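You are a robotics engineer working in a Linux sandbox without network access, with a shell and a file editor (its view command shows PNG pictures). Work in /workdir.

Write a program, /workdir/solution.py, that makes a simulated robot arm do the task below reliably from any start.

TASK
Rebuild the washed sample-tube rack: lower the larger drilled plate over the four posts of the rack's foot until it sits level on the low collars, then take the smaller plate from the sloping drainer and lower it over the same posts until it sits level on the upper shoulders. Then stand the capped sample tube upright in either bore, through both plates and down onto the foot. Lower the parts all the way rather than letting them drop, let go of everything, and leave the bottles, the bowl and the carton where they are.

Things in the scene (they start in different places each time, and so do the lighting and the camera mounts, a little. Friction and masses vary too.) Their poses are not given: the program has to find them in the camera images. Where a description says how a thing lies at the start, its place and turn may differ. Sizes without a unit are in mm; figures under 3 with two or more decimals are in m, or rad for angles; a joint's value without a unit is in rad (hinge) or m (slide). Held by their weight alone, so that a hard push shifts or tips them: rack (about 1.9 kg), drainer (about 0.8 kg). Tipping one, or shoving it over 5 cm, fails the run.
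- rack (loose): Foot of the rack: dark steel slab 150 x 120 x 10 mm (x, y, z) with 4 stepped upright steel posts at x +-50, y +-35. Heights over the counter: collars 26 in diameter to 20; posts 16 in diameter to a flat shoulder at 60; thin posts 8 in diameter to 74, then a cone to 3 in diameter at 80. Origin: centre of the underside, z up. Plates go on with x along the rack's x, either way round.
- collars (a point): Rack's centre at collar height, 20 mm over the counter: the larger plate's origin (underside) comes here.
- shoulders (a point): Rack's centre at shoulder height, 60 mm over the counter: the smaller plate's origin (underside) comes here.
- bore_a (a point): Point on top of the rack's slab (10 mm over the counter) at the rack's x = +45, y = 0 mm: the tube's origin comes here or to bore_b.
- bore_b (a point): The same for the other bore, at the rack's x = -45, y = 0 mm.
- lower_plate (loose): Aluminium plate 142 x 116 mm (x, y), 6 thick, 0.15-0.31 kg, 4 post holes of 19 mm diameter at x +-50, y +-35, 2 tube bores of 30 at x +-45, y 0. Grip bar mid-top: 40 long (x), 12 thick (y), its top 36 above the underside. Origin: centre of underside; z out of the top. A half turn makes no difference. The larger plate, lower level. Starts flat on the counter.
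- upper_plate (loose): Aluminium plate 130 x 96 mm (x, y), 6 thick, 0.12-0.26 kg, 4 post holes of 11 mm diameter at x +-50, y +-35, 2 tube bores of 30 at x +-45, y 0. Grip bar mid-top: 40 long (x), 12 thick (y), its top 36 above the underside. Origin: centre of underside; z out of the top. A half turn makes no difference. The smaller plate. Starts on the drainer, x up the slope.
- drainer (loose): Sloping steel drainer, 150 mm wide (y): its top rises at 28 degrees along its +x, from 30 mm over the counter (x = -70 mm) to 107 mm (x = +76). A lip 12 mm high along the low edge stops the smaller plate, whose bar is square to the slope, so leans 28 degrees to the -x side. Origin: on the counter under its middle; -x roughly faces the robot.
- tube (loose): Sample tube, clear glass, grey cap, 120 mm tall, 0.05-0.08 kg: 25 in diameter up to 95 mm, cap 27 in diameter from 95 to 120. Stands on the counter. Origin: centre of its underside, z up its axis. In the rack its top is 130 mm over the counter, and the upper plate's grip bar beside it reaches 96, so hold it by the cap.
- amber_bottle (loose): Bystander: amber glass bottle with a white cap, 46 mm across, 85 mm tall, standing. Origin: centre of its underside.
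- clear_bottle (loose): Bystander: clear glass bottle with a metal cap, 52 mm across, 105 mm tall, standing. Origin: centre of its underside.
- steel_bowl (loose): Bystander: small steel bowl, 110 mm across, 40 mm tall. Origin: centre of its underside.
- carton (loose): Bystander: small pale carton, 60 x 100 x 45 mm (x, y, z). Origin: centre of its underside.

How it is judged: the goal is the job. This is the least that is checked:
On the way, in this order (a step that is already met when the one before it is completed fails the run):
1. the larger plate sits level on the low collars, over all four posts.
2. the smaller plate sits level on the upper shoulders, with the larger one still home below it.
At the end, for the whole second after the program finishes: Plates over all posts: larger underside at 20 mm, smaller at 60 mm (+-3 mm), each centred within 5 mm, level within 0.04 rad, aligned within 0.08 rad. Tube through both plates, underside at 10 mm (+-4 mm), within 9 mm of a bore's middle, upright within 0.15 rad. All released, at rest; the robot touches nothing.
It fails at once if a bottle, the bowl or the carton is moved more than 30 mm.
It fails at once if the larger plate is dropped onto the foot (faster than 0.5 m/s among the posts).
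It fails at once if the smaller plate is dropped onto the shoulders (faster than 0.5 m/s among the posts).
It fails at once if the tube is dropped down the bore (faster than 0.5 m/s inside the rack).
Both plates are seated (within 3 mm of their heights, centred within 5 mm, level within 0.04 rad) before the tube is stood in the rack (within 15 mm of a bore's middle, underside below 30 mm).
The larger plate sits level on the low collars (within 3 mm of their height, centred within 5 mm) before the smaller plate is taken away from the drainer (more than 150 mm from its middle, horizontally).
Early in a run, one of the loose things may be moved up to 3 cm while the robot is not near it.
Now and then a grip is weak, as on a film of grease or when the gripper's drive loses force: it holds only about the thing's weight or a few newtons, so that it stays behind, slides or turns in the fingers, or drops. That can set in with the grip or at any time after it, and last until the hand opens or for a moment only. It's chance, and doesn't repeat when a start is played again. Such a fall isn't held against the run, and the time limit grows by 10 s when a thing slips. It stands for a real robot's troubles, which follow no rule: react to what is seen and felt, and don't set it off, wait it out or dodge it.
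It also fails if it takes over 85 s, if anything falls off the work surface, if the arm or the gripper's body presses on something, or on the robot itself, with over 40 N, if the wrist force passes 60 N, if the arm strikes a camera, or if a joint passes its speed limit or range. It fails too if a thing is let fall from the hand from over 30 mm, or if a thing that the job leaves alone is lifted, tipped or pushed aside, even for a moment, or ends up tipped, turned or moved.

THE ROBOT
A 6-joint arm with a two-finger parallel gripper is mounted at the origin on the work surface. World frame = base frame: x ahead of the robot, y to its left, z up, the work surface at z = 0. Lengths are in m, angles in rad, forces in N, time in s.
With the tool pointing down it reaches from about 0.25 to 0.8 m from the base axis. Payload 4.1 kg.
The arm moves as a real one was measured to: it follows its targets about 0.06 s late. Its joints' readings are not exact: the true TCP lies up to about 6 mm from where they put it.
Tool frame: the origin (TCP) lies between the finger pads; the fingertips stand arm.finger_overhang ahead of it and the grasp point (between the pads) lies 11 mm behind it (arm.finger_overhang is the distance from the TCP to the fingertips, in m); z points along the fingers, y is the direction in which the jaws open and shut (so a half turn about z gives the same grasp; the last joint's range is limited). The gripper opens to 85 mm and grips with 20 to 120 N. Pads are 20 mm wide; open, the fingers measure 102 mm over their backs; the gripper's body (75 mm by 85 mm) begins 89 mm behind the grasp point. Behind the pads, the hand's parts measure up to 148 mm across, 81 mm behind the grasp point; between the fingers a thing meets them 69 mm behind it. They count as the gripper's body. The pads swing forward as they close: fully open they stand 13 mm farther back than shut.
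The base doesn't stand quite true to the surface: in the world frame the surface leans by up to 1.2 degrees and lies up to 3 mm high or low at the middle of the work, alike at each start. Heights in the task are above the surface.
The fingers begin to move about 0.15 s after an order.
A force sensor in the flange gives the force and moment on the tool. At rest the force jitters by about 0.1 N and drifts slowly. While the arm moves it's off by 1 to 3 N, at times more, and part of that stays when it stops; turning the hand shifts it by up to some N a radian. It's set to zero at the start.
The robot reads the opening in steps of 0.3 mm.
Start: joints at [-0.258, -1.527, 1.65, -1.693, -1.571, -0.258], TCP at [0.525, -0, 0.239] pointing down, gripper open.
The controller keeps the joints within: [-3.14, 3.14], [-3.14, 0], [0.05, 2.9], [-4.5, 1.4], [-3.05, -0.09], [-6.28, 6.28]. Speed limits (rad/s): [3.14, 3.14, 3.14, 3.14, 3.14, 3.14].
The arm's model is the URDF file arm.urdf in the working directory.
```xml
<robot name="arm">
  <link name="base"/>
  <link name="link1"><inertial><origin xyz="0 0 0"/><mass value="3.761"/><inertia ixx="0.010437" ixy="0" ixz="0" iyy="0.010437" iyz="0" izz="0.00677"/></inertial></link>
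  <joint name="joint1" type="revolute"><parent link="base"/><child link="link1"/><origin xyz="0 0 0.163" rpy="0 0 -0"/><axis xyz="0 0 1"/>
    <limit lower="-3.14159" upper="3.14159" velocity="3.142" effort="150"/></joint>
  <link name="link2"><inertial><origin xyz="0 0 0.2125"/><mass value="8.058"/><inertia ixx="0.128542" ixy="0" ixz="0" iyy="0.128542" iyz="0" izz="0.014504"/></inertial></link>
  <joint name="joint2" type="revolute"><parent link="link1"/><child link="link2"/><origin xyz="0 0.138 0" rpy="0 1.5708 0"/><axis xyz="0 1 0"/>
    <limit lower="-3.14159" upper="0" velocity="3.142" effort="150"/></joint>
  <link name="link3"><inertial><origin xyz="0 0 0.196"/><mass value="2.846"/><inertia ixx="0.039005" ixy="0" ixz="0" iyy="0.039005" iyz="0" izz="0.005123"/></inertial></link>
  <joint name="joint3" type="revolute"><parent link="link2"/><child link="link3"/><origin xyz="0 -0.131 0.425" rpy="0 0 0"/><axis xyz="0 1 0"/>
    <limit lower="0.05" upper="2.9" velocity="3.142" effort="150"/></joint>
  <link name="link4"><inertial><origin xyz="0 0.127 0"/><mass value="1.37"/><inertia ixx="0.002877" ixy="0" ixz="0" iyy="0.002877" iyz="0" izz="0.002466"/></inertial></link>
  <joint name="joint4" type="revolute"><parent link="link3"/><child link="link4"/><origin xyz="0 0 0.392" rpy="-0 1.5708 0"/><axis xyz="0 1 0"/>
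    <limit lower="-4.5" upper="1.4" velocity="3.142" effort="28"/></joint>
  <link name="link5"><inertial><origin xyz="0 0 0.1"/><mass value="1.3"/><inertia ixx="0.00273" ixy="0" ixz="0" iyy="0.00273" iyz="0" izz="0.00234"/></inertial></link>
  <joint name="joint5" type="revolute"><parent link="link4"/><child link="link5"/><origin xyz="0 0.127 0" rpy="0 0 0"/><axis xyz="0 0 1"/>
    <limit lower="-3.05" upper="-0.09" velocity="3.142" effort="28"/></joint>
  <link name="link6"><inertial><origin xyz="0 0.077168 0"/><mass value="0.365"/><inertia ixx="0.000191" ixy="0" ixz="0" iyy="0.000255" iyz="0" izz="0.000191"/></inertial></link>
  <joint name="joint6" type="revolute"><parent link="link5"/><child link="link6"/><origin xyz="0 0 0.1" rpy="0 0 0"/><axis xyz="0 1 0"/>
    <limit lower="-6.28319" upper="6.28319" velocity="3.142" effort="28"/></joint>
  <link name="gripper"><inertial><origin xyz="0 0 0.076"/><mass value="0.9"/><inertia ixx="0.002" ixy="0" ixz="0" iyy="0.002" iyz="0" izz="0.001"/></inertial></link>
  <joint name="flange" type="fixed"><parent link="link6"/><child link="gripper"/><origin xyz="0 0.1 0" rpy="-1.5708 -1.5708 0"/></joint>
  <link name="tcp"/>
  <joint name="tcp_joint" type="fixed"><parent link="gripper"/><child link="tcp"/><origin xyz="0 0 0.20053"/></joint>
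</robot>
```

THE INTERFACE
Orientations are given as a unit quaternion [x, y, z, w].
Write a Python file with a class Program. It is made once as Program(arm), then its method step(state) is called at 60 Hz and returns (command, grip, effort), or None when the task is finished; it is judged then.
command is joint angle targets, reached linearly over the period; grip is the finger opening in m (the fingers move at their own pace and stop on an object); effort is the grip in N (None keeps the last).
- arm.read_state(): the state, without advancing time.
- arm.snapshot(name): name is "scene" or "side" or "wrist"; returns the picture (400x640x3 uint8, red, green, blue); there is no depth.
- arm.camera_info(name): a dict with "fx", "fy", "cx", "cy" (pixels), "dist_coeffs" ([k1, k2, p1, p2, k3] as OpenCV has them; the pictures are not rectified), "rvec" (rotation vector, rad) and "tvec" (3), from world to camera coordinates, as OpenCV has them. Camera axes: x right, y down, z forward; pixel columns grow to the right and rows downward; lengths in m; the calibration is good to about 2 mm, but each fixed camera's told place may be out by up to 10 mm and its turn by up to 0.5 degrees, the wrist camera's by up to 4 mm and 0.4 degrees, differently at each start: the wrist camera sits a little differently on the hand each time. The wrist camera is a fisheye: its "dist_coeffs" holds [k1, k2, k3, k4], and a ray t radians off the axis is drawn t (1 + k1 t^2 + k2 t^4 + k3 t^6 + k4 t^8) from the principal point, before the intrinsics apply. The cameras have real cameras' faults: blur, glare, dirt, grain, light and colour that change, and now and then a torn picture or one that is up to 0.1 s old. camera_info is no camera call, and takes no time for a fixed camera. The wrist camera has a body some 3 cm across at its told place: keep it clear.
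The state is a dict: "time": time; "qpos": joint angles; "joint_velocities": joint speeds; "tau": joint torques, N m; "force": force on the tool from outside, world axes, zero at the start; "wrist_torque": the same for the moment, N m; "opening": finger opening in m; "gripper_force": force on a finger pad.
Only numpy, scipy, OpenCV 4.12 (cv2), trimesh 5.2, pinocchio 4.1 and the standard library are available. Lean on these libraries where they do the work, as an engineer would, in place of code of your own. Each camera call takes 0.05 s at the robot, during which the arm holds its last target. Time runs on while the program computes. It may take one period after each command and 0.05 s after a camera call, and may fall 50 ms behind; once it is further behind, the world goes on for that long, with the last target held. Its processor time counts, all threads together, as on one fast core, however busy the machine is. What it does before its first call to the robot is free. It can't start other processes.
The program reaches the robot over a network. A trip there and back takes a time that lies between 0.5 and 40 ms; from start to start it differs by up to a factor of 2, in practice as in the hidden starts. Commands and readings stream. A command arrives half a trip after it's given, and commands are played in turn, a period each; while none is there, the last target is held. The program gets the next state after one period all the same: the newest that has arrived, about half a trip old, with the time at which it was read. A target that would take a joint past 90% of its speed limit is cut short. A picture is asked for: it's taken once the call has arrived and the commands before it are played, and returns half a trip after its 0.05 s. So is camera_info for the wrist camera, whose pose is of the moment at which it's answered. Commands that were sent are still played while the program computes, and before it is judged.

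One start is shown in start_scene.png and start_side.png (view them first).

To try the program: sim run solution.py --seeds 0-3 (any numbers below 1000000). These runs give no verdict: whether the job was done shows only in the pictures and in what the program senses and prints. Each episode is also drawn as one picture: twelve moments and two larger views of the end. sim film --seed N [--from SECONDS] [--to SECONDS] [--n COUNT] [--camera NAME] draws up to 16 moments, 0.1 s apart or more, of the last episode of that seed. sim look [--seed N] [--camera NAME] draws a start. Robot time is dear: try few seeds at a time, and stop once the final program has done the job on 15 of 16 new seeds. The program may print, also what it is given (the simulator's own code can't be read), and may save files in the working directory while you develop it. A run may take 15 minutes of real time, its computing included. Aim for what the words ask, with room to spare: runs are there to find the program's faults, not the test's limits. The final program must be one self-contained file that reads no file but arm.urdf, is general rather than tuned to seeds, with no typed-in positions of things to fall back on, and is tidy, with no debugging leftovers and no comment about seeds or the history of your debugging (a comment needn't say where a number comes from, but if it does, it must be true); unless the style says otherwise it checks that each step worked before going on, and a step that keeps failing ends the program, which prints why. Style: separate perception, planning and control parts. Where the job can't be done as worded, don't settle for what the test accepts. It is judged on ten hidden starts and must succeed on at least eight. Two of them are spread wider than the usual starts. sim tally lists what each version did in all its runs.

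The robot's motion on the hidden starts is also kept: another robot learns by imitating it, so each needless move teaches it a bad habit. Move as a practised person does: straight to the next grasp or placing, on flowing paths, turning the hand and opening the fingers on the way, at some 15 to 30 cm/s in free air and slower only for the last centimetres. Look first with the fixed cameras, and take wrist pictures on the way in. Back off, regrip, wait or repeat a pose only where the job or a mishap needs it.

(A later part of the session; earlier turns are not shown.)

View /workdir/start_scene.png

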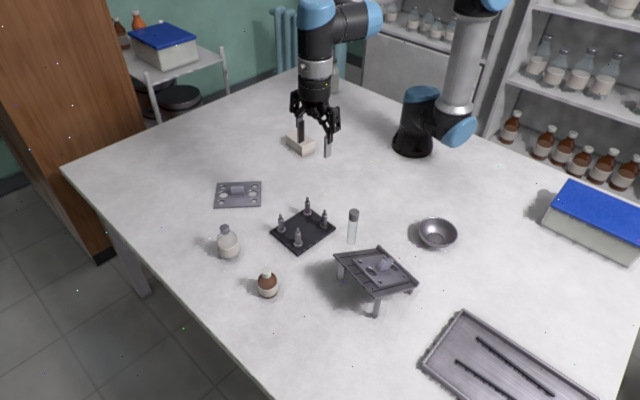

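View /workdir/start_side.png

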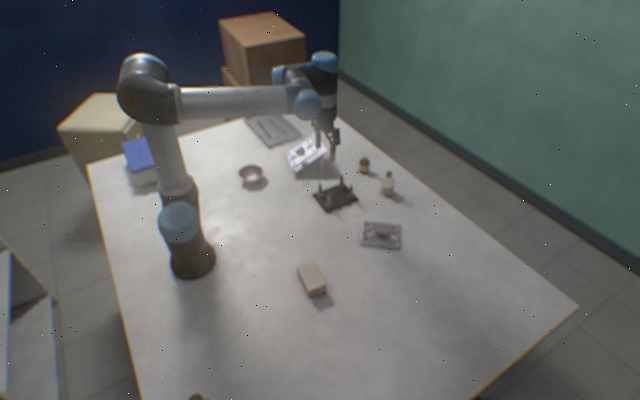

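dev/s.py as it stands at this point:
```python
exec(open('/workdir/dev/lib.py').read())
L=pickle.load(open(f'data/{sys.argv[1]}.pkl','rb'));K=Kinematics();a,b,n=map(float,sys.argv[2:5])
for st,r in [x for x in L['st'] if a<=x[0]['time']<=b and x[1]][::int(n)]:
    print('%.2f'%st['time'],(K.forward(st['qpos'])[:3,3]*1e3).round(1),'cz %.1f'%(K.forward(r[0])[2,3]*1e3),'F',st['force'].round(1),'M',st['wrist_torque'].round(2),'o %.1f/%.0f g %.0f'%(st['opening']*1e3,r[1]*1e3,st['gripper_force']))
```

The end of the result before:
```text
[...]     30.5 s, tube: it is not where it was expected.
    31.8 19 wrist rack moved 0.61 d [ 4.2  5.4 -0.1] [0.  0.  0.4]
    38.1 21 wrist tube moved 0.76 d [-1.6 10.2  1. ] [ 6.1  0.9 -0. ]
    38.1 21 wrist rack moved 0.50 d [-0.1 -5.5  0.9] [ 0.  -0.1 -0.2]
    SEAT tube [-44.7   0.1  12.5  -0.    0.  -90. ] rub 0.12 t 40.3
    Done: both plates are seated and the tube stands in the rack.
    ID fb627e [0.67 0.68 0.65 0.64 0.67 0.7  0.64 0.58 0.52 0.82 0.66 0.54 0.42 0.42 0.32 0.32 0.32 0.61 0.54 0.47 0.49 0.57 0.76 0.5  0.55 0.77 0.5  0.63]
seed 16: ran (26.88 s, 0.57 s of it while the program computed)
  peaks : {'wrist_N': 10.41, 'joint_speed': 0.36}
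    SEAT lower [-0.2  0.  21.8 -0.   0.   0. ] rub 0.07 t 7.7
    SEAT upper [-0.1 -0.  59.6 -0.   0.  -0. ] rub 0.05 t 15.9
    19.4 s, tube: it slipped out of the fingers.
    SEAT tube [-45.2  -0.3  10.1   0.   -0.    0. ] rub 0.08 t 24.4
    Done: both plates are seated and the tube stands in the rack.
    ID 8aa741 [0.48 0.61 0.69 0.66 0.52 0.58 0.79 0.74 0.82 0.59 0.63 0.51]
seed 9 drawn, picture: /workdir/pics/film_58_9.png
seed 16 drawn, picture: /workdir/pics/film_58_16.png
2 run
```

```bash
cd /workdir; python3 dev/s.py G9 4.3 5.0 5; echo; python3 dev/s.py G9 7.4 8.2 5; md5sum solution.py; sim run solution.py --seeds 1000-1007 | sed "s/(forces.*limit)//" | tee data/final1.log
```

```text
4.31 [ 555.1 -376.5   23.8] cz 23.8 F [-2.4  1.4  9.7] M [0.63 0.47 0.03] o 10.5/0 g 21
4.39 [ 555.2 -376.7   24.1] cz 23.8 F [-1.6 -2.   2.5] M [ 0.12 -0.04  0.04] o 7.8/0 g 63
4.47 [ 555.2 -376.7   24.1] cz 24.8 F [-1.2 -1.9  1.2] M [ 0.01 -0.16  0.04] o 7.8/0 g 63
4.56 [ 554.9 -376.4   24.9] cz 28.9 F [-1.7 -2.2 -2.2] M [0.01 0.08 0.02] o 10.0/0 g 36
4.64 [ 554.9 -376.3   28.9] cz 35.2 F [-1.5 -2.3 -1.5] M [ 0.04 -0.02  0.04] o 11.6/0 g 6
4.72 [ 554.9 -376.2   35.5] cz 44.6 F [-0.9 -2.5 -1.4] M [ 0.09 -0.07  0.02] o 11.6/0 g 5
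4.81 [ 554.9 -376.    45.1] cz 58.6 F [-1.  -1.9 -2.1] M [ 0.08 -0.06  0.03] o 11.6/0 g 3
4.89 [ 554.8 -375.8   59.4] cz 74.6 F [-1.6 -1.  -1. ] M [ 0.04 -0.01  0.05] o 0.3/0 g 0
4.97 [ 555.2 -375.9   74.9] cz 79.4 F [-2.1 -2.6  1.1] M [ 0.02 -0.03  0.04] o 0.0/0 g 0

7.41 [ 554.6 -376.5   23.9] cz 23.9 F [-1.9 -2.2 -0.3] M [ 0.03 -0.01  0.04] o 22.9/0 g 0
7.49 [ 554.6 -376.5   23.9] cz 23.9 F [-3.4  0.2  8.8] M [0.57 0.45 0.05] o 10.5/0 g 21
7.58 [ 554.7 -376.6   24.2] cz 23.9 F [-1.9 -1.8  2.9] M [ 0.12 -0.01  0.04] o 7.8/0 g 63
7.66 [ 554.7 -376.6   24.2] cz 24.8 F [-1.6 -2.4  1.5] M [-0.02 -0.15  0.04] o 7.8/0 g 63
7.74 [ 554.4 -376.3   24.9] cz 28.9 F [-1.5 -2.3 -2.6] M [ 0.06 -0.    0.03] o 7.8/0 g 62
7.83 [ 554.4 -376.2   29. ] cz 35.3 F [-1.4 -2.2 -2.2] M [ 0.04 -0.03  0.04] o 11.6/0 g 6
7.91 [ 554.4 -376.1   35.6] cz 44.7 F [-1.6 -2.  -2.6] M [ 0.07 -0.05  0.03] o 11.6/0 g 6
7.99 [ 554.3 -375.9   45.2] cz 58.7 F [-1.8 -1.9 -2.3] M [ 0.07 -0.05  0.04] o 10.8/0 g 7
8.07 [ 554.3 -375.7   59.4] cz 72.2 F [-1.1 -1.9 -0.5] M [0.05 0.01 0.03] o 0.0/0 g 0
8.16 [ 554.6 -375.9   72.5] cz 74.9 F [-1.7 -1.8  1.8] M [ 0.04 -0.02  0.04] o 0.0/55 g 0
dd833f3138b92e49a6023d39bbc23134  solution.py
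seed 1000: ran (23.02 s, 0.77 s of it while the program computed)
  peaks : {'wrist_N': 12.71, 'joint_speed': 0.39}
  printed:
    Done: both plates are seated and the tube stands in the rack.
seed 1001: ran (26.63 s, 0.39 s of it while the program computed)
  peaks : {'wrist_N': 11.95, 'joint_speed': 0.33}
  printed:
    18.9 s, tube: it slipped out of the fingers.
    Done: both plates are seated and the tube stands in the rack.
seed 1002: ran (24.06 s, 0.57 s of it while the program computed)
  peaks : {'wrist_N': 12.72, 'joint_speed': 0.6}
  printed:
    Done: both plates are seated and the tube stands in the rack.
seed 1003: ran (24.68 s, 0.78 s of it while the program computed)
  peaks : {'wrist_N': 16.02, 'joint_speed': 0.52}
  printed:
    Done: both plates are seated and the tube stands in the rack.
seed 1004: ran (23.46 s, 0.47 s of it while the program computed)
  peaks : {'wrist_N': 10.91, 'joint_speed': 0.36}
  printed:
    Done: both plates are seated and the tube stands in the rack.
seed 1005: ran (24.7 s, 0.63 s of it while the program computed)
  peaks : {'wrist_N': 15.57, 'joint_speed': 0.47}
  printed:
    Done: both plates are seated and the tube stands in the rack.
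seed 1006: ran (27.69 s, 0.68 s of it while the program computed)
  peaks : {'wrist_N': 11.8, 'joint_speed': 0.41}
  printed:
    12.7 s, smaller plate: it slipped out of the fingers.
    Done: both plates are seated and the tube stands in the rack.
seed 1007: ran (32.78 s, 1.04 s of it while the program computed)
  peaks : {'wrist_N': 13.1, 'joint_speed': 0.43}
  printed:
    5.5 s, larger plate: it slipped out of the fingers.
    9.9 s, larger plate: it slipped out of the fingers.
    Done: both plates are seated and the tube stands in the rack.
seed 1000 drawn, picture: /workdir/pics/film_66_1000.png
seed 1001 drawn, picture: /workdir/pics/film_66_1001.png
seed 1002 drawn, picture: /workdir/pics/film_66_1002.png
seed 1003 drawn, picture: /workdir/pics/film_66_1003.png
seed 1004 drawn, picture: /workdir/pics/film_66_1004.png
seed 1005 drawn, picture: /workdir/pics/film_66_1005.png
seed 1006 drawn, picture: /workdir/pics/film_66_1006.png
seed 1007 drawn, picture: /workdir/pics/film_66_1007.png
8 run
```

```bash
cd /workdir; sim run solution.py --seeds 1008-1015 | sed "s/(forces.*limit)//" | tee data/final2.log | grep -v -e printed -e drawn; python3 - <<'E'
import cv2,numpy as np,glob
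F=[cv2.imread(sorted(glob.glob(f'pics/film_*_{s}.png'))[-1]) for s in range(1000,1016)]
t=[]
for s,f in enumerate(F):
    a=np.hstack([cv2.resize(f[825:935,250:340],(180,220),interpolation=cv2.INTER_CUBIC),cv2.resize(f[830:950,820:970],(275,220),interpolation=cv2.INTER_CUBIC)]);cv2.putText(a,str(1000+s),(3,14),0,.5,(0,0,255));t.append(a)
cv2.imwrite('pics/ends.png',np.vstack([np.hstack(t[i:i+4]) for i in range(0,16,4)]))
t=[np.hstack([f[50:200,40:260],f[500:650,940:1160]]) for f in F]
cv2.imwrite('pics/by.png',np.vstack([np.hstack(t[i:i+4]) for i in range(0,16,4)]))
E
```

View /workdir/pics/ends.png

View /workdir/pics/by.png

```text
seed 1008: ran (24.61 s, 0.53 s of it while the program computed)
  peaks : {'wrist_N': 12.8, 'joint_speed': 0.67}
    Done: both plates are seated and the tube stands in the rack.
seed 1009: ran (24.23 s, 0.59 s of it while the program computed)
  peaks : {'wrist_N': 15.12, 'joint_speed': 0.27}
    Done: both plates are seated and the tube stands in the rack.
seed 1010: ran (24.15 s, 0.57 s of it while the program computed)
  peaks : {'wrist_N': 18.92, 'joint_speed': 0.57}
    Done: both plates are seated and the tube stands in the rack.
seed 1011: ran (24.25 s, 0.48 s of it while the program computed)
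  peaks : {'wrist_N': 19.27, 'joint_speed': 0.46}
    Done: both plates are seated and the tube stands in the rack.
seed 1012: ran (30.28 s, 0.6 s of it while the program computed)
  peaks : {'wrist_N': 20.19, 'joint_speed': 0.59}
    12.8 s, smaller plate: it slipped out of the fingers.
    22.2 s, tube: it slipped out of the fingers.
    Done: both plates are seated and the tube stands in the rack.
seed 1013: ran (25.07 s, 0.47 s of it while the program computed)
  peaks : {'wrist_N': 14.62, 'joint_speed': 0.4}
    Done: both plates are seated and the tube stands in the rack.
seed 1014: ran (26.78 s, 0.65 s of it while the program computed)
  peaks : {'wrist_N': 16.27, 'joint_speed': 0.6}
    4.5 s, larger plate: it slipped out of the fingers.
    Done: both plates are seated and the tube stands in the rack.
seed 1015: ran (24.14 s, 0.68 s of it while the program computed)
  peaks : {'wrist_N': 12.51, 'joint_speed': 0.65}
    Done: both plates are seated and the tube stands in the rack.
8 run
```

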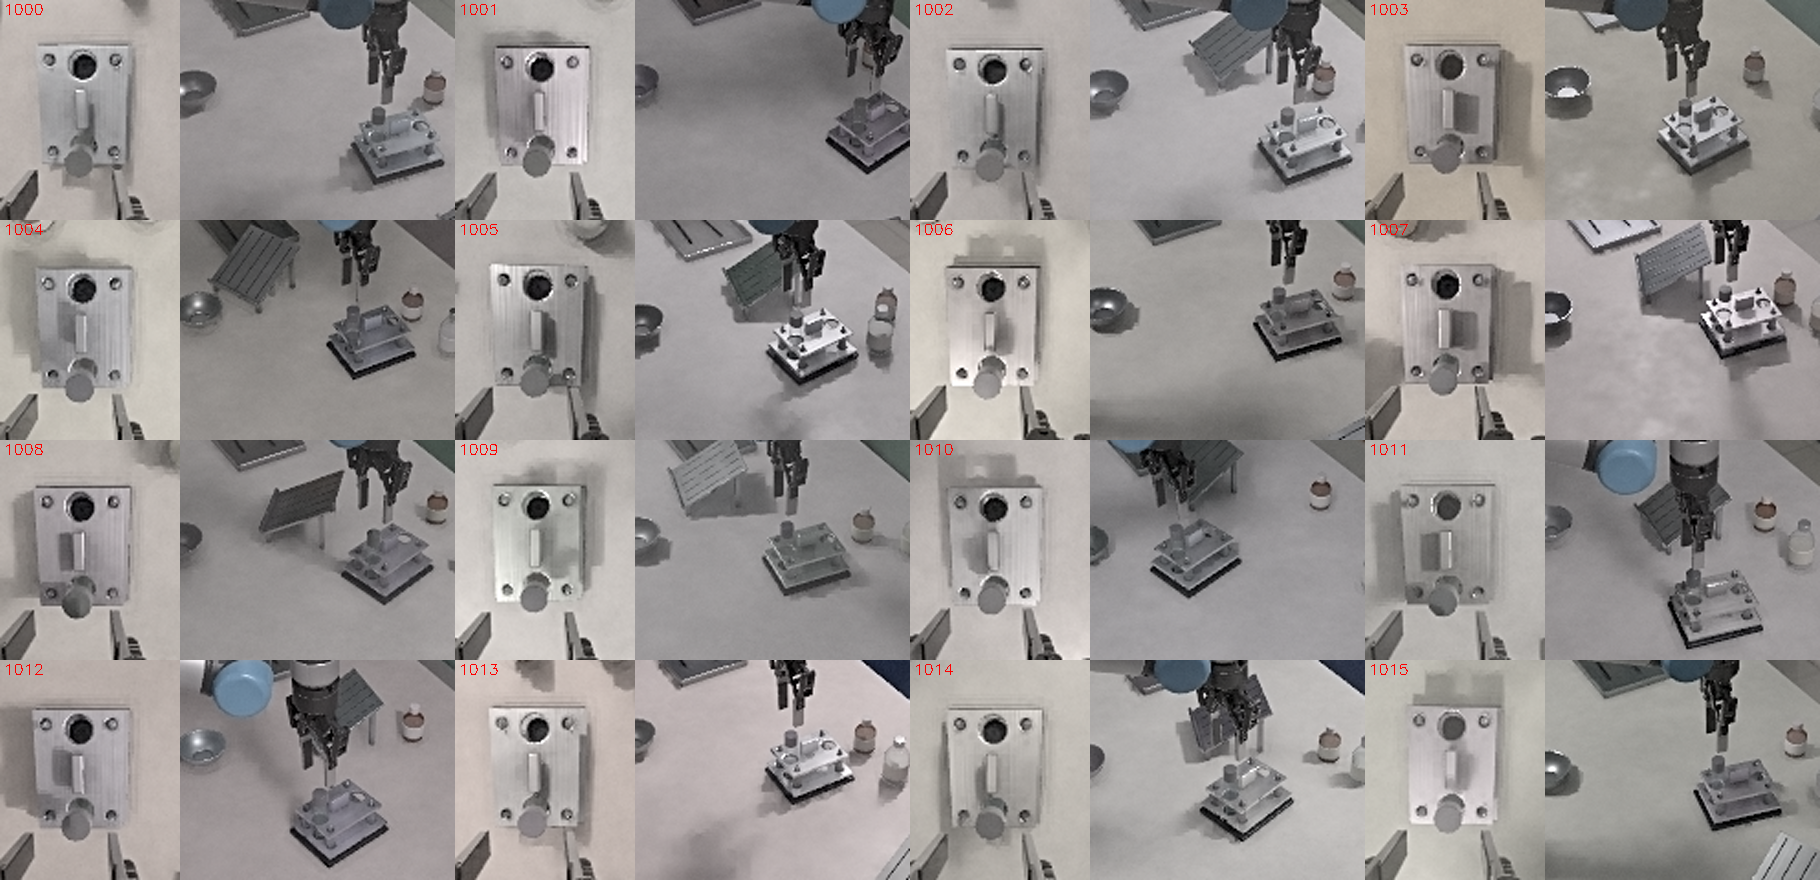

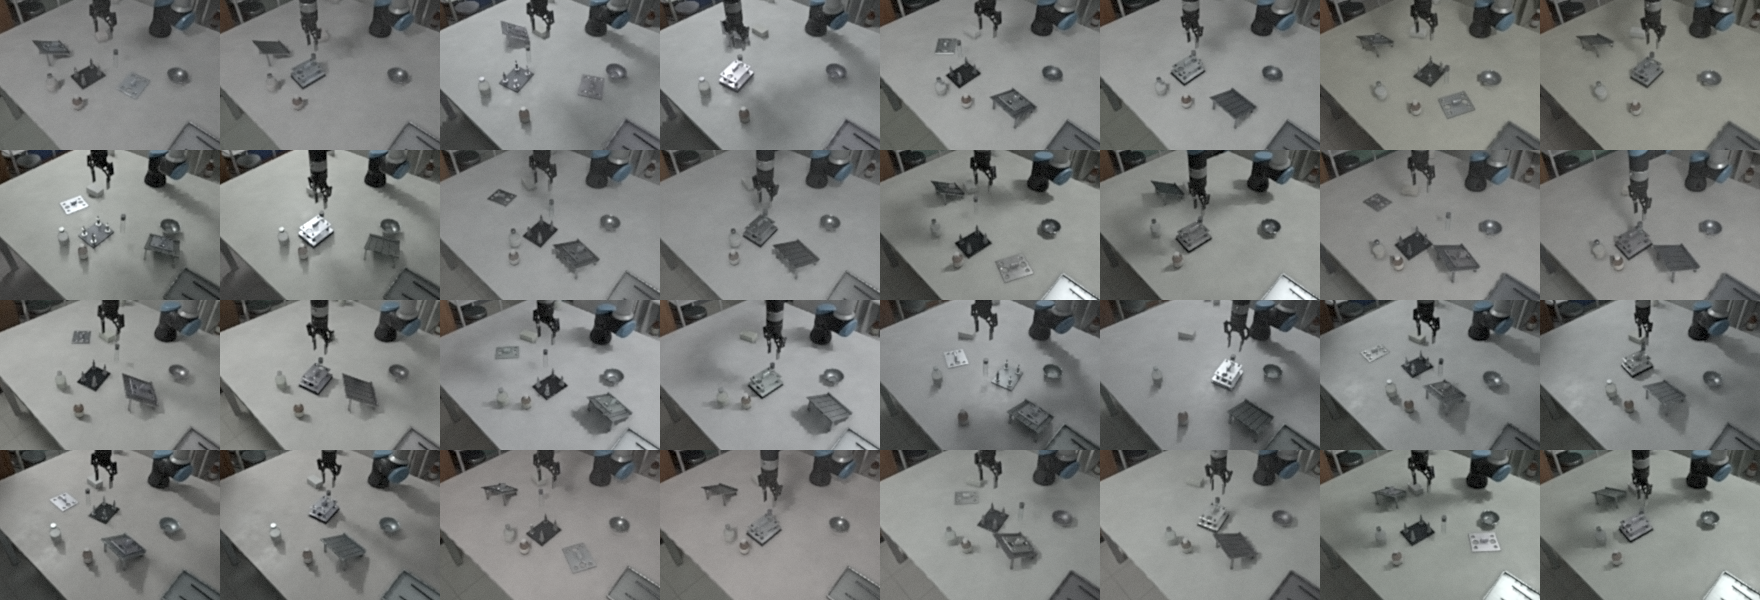

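```bash
cd /workdir; md5sum solution.py; grep -n -i -E "seed|debug|pickle|open\(|todo|/workdir" solution.py; grep -n -E "^(import|from) " solution.py; python3 - <<'E'
import ast,re
s=open('solution.py').read();t=ast.parse(s)
n={x.name for x in ast.walk(t) if isinstance(x,(ast.FunctionDef,ast.ClassDef))}|{x.id for x in ast.walk(t) if isinstance(x,ast.Name)  and isinstance(x.ctx,ast.Store)}
print('unused:',[x for x in n if len(re.findall(r'\b'+x+r'\b',s))<2])
E
sim tally
```

```text
dd833f3138b92e49a6023d39bbc23134  solution.py
11:from dataclasses import dataclass
12:from itertools import product
14:import cv2
15:import numpy as np
16:import pinocchio as pin
17:from numpy.lib.stride_tricks import sliding_window_view
18:from numpy.linalg import inv as inverse
19:from scipy.ndimage import uniform_filter1d
20:from scipy.spatial.transform import Rotation, Slerp
unused: ['Program']
version 1, dev/probe0.py: 24 runs, on seeds 0-23; peak wrist force 0 N, highest fall 0 mm, largest shift of a thing to be left alone 0 mm
version 2, dev/logged.py: 2 runs, on seeds 0-1; peak wrist force 10 N, highest fall 7 mm, largest shift of a thing to be left alone 0 mm
version 3, dev/logged.py: 6 runs, on seeds 0-5; peak wrist force 14 N, highest fall 0 mm, largest shift of a thing to be left alone 0 mm
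version 4, dev/logged.py: 10 runs, on seeds 6-15; peak wrist force 16 N, highest fall 0 mm, largest shift of a thing to be left alone 0 mm
version 5, dev/logged.py: 6 runs, on seeds 6-11; peak wrist force 33 N, highest fall 96 mm, largest shift of a thing to be left alone 0 mm
version 6, dev/logged.py: 4 runs, on seeds 16-19; peak wrist force 27 N, highest fall 78 mm, largest shift of a thing to be left alone 7 mm
version 7, dev/logged.py: 2 runs, on seeds 9,16; peak wrist force 11 N, highest fall 75 mm, largest shift of a thing to be left alone 0 mm
version 8, dev/logged.py: 2 runs, on seeds 9,16; peak wrist force 5 N, highest fall 0 mm, largest shift of a thing to be left alone 0 mm
version 9, dev/logged.py: 2 runs, on seeds 9,16; peak wrist force 10 N, highest fall 75 mm, largest shift of a thing to be left alone 0 mm
version 10, solution.py as it stands: 16 runs, on seeds 1000-1015; peak wrist force 20 N, highest fall 98 mm, largest shift of a thing to be left alone 1 mm
```

```bash
cd /workdir; f(){ sim film --seed $1 --from $2 --to $3 --n $4 --camera $5 | grep -o '/workdir.*png'; }; a=$(f 1007 4.4 5.8 8 scene); b=$(f 1007 9.2 10.1 4 scene); c=$(f 1006 12.0 12.9 4 side); d=$(f 1012 12.1 13.0 4 scene); python3 - $a $b $c $d <<'E'
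import cv2,sys,numpy as np
r=lambda i:cv2.resize(i,(1600,i.shape[0]*1600//i.shape[1]))
I=[cv2.imread(p) for p in sys.argv[1:]];print([i.shape for i in I])
cv2.imwrite('pics/a.png',r(I[0]));cv2.imwrite('pics/b.png',np.vstack([r(i) for i in I[1:]]))
E
```

View /workdir/pics/a.png

View /workdir/pics/b.png

```text
[(900, 1200, 3), (900, 1200, 3), (900, 1200, 3), (900, 1200, 3)]
```

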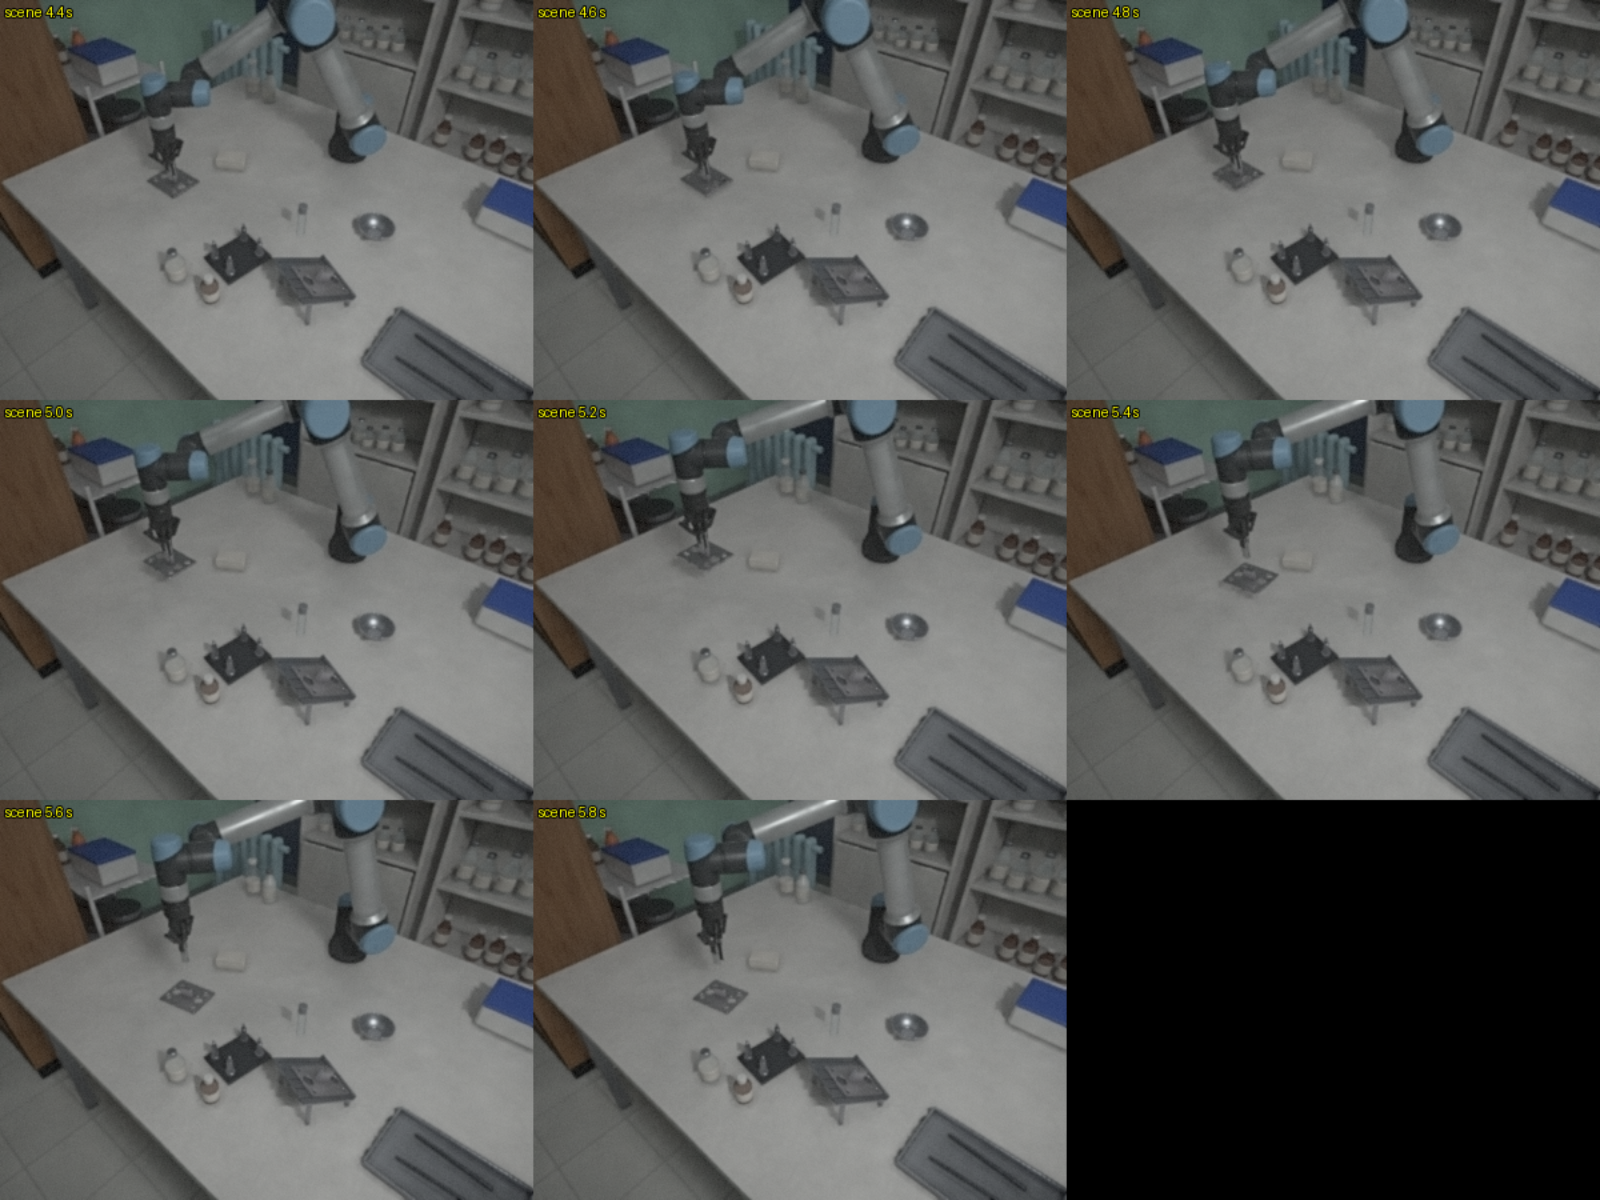

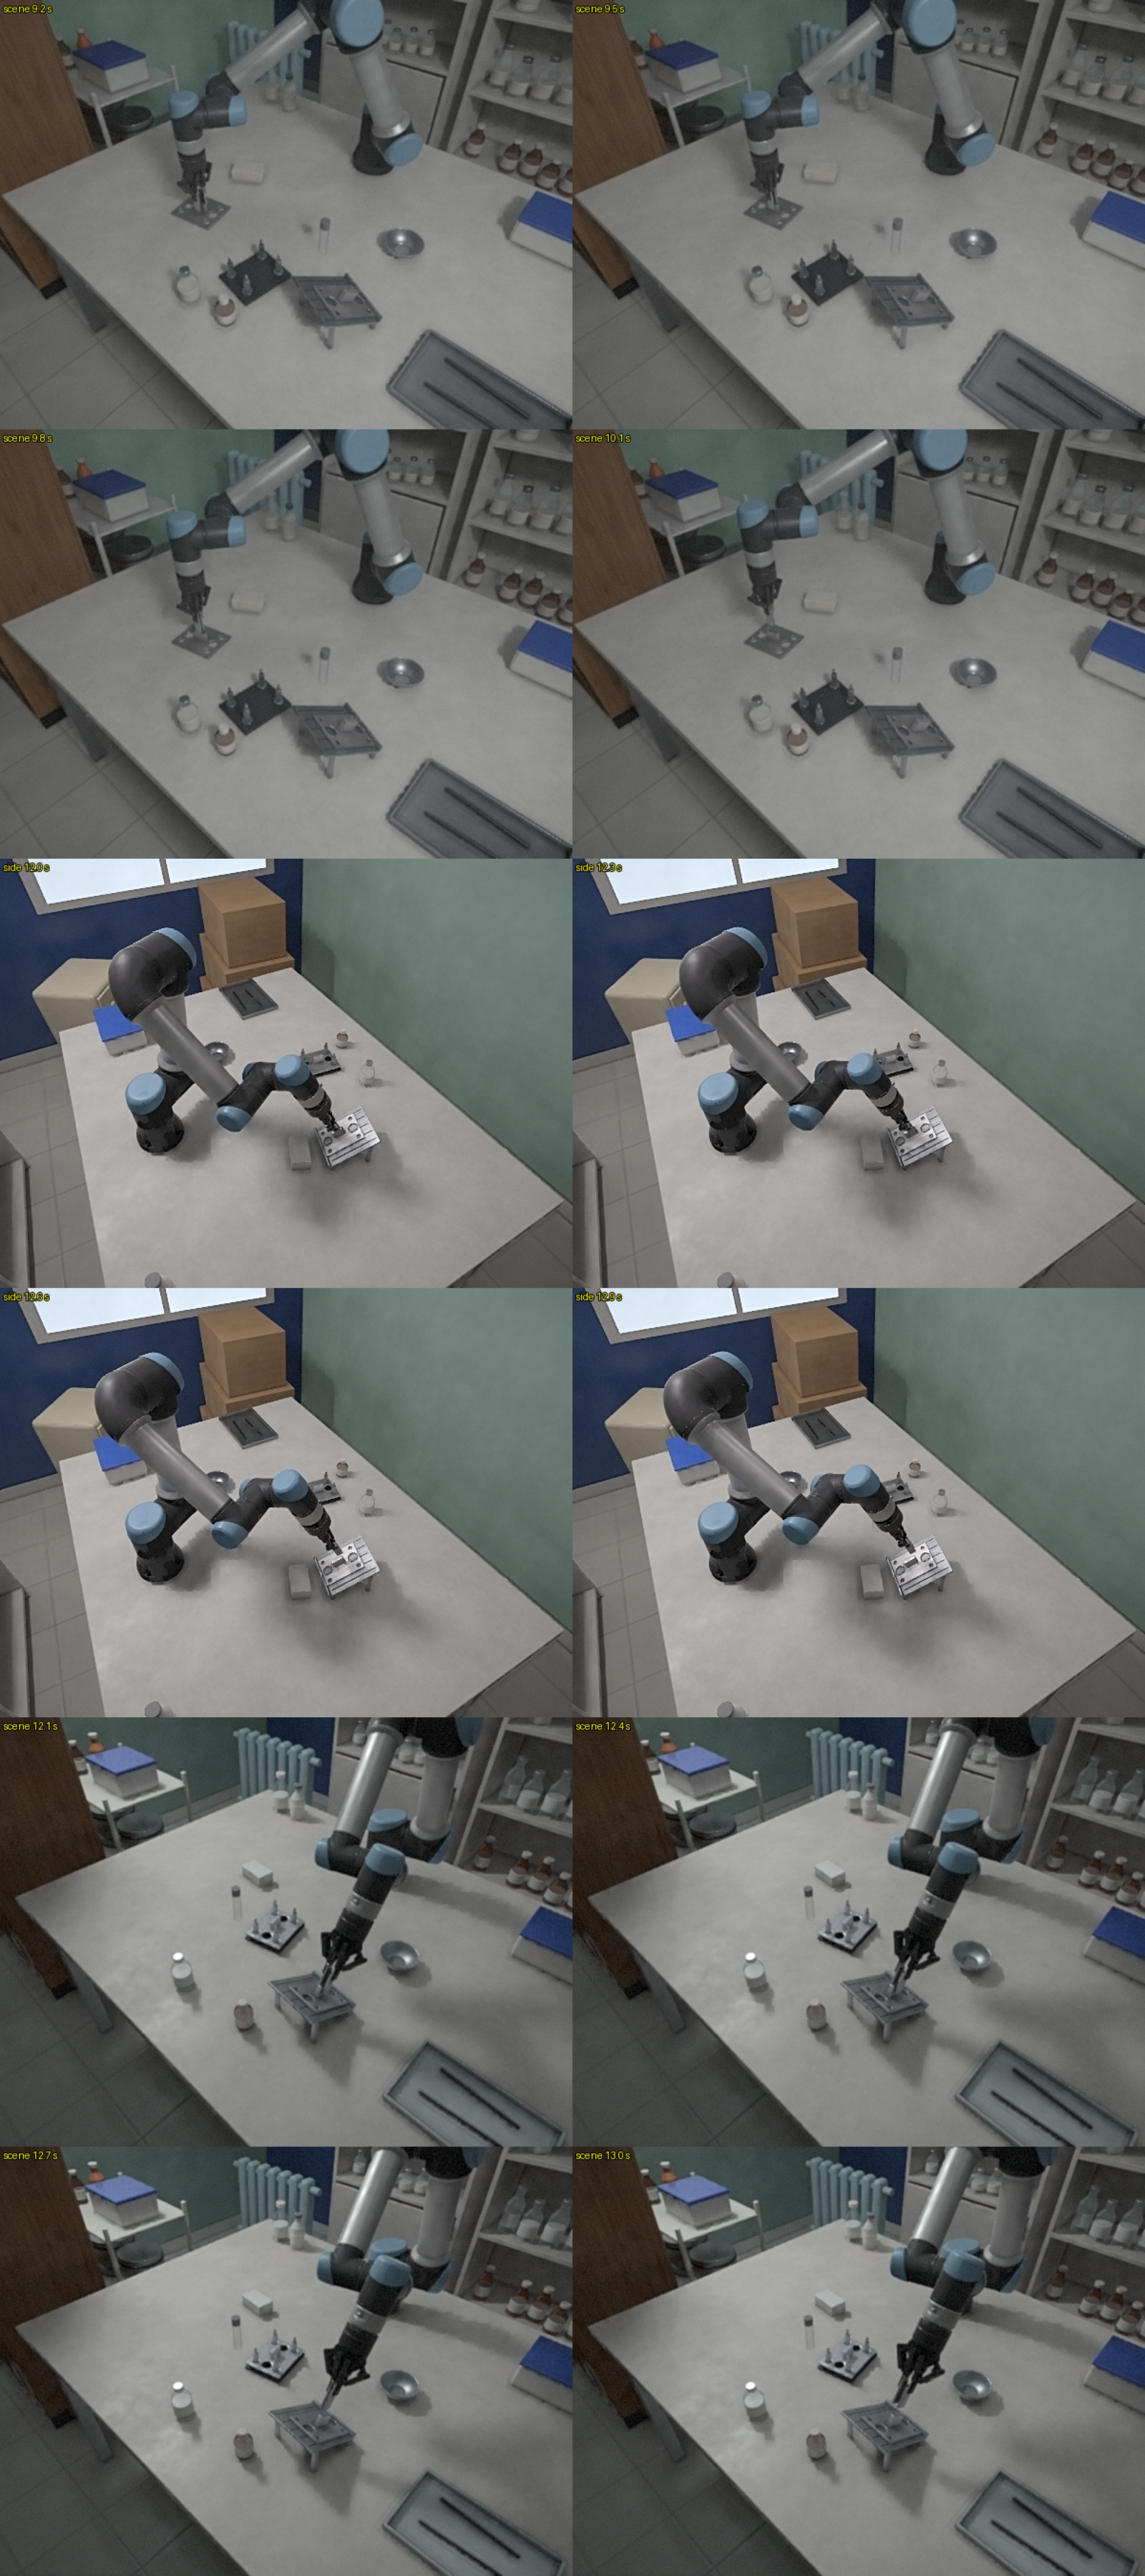

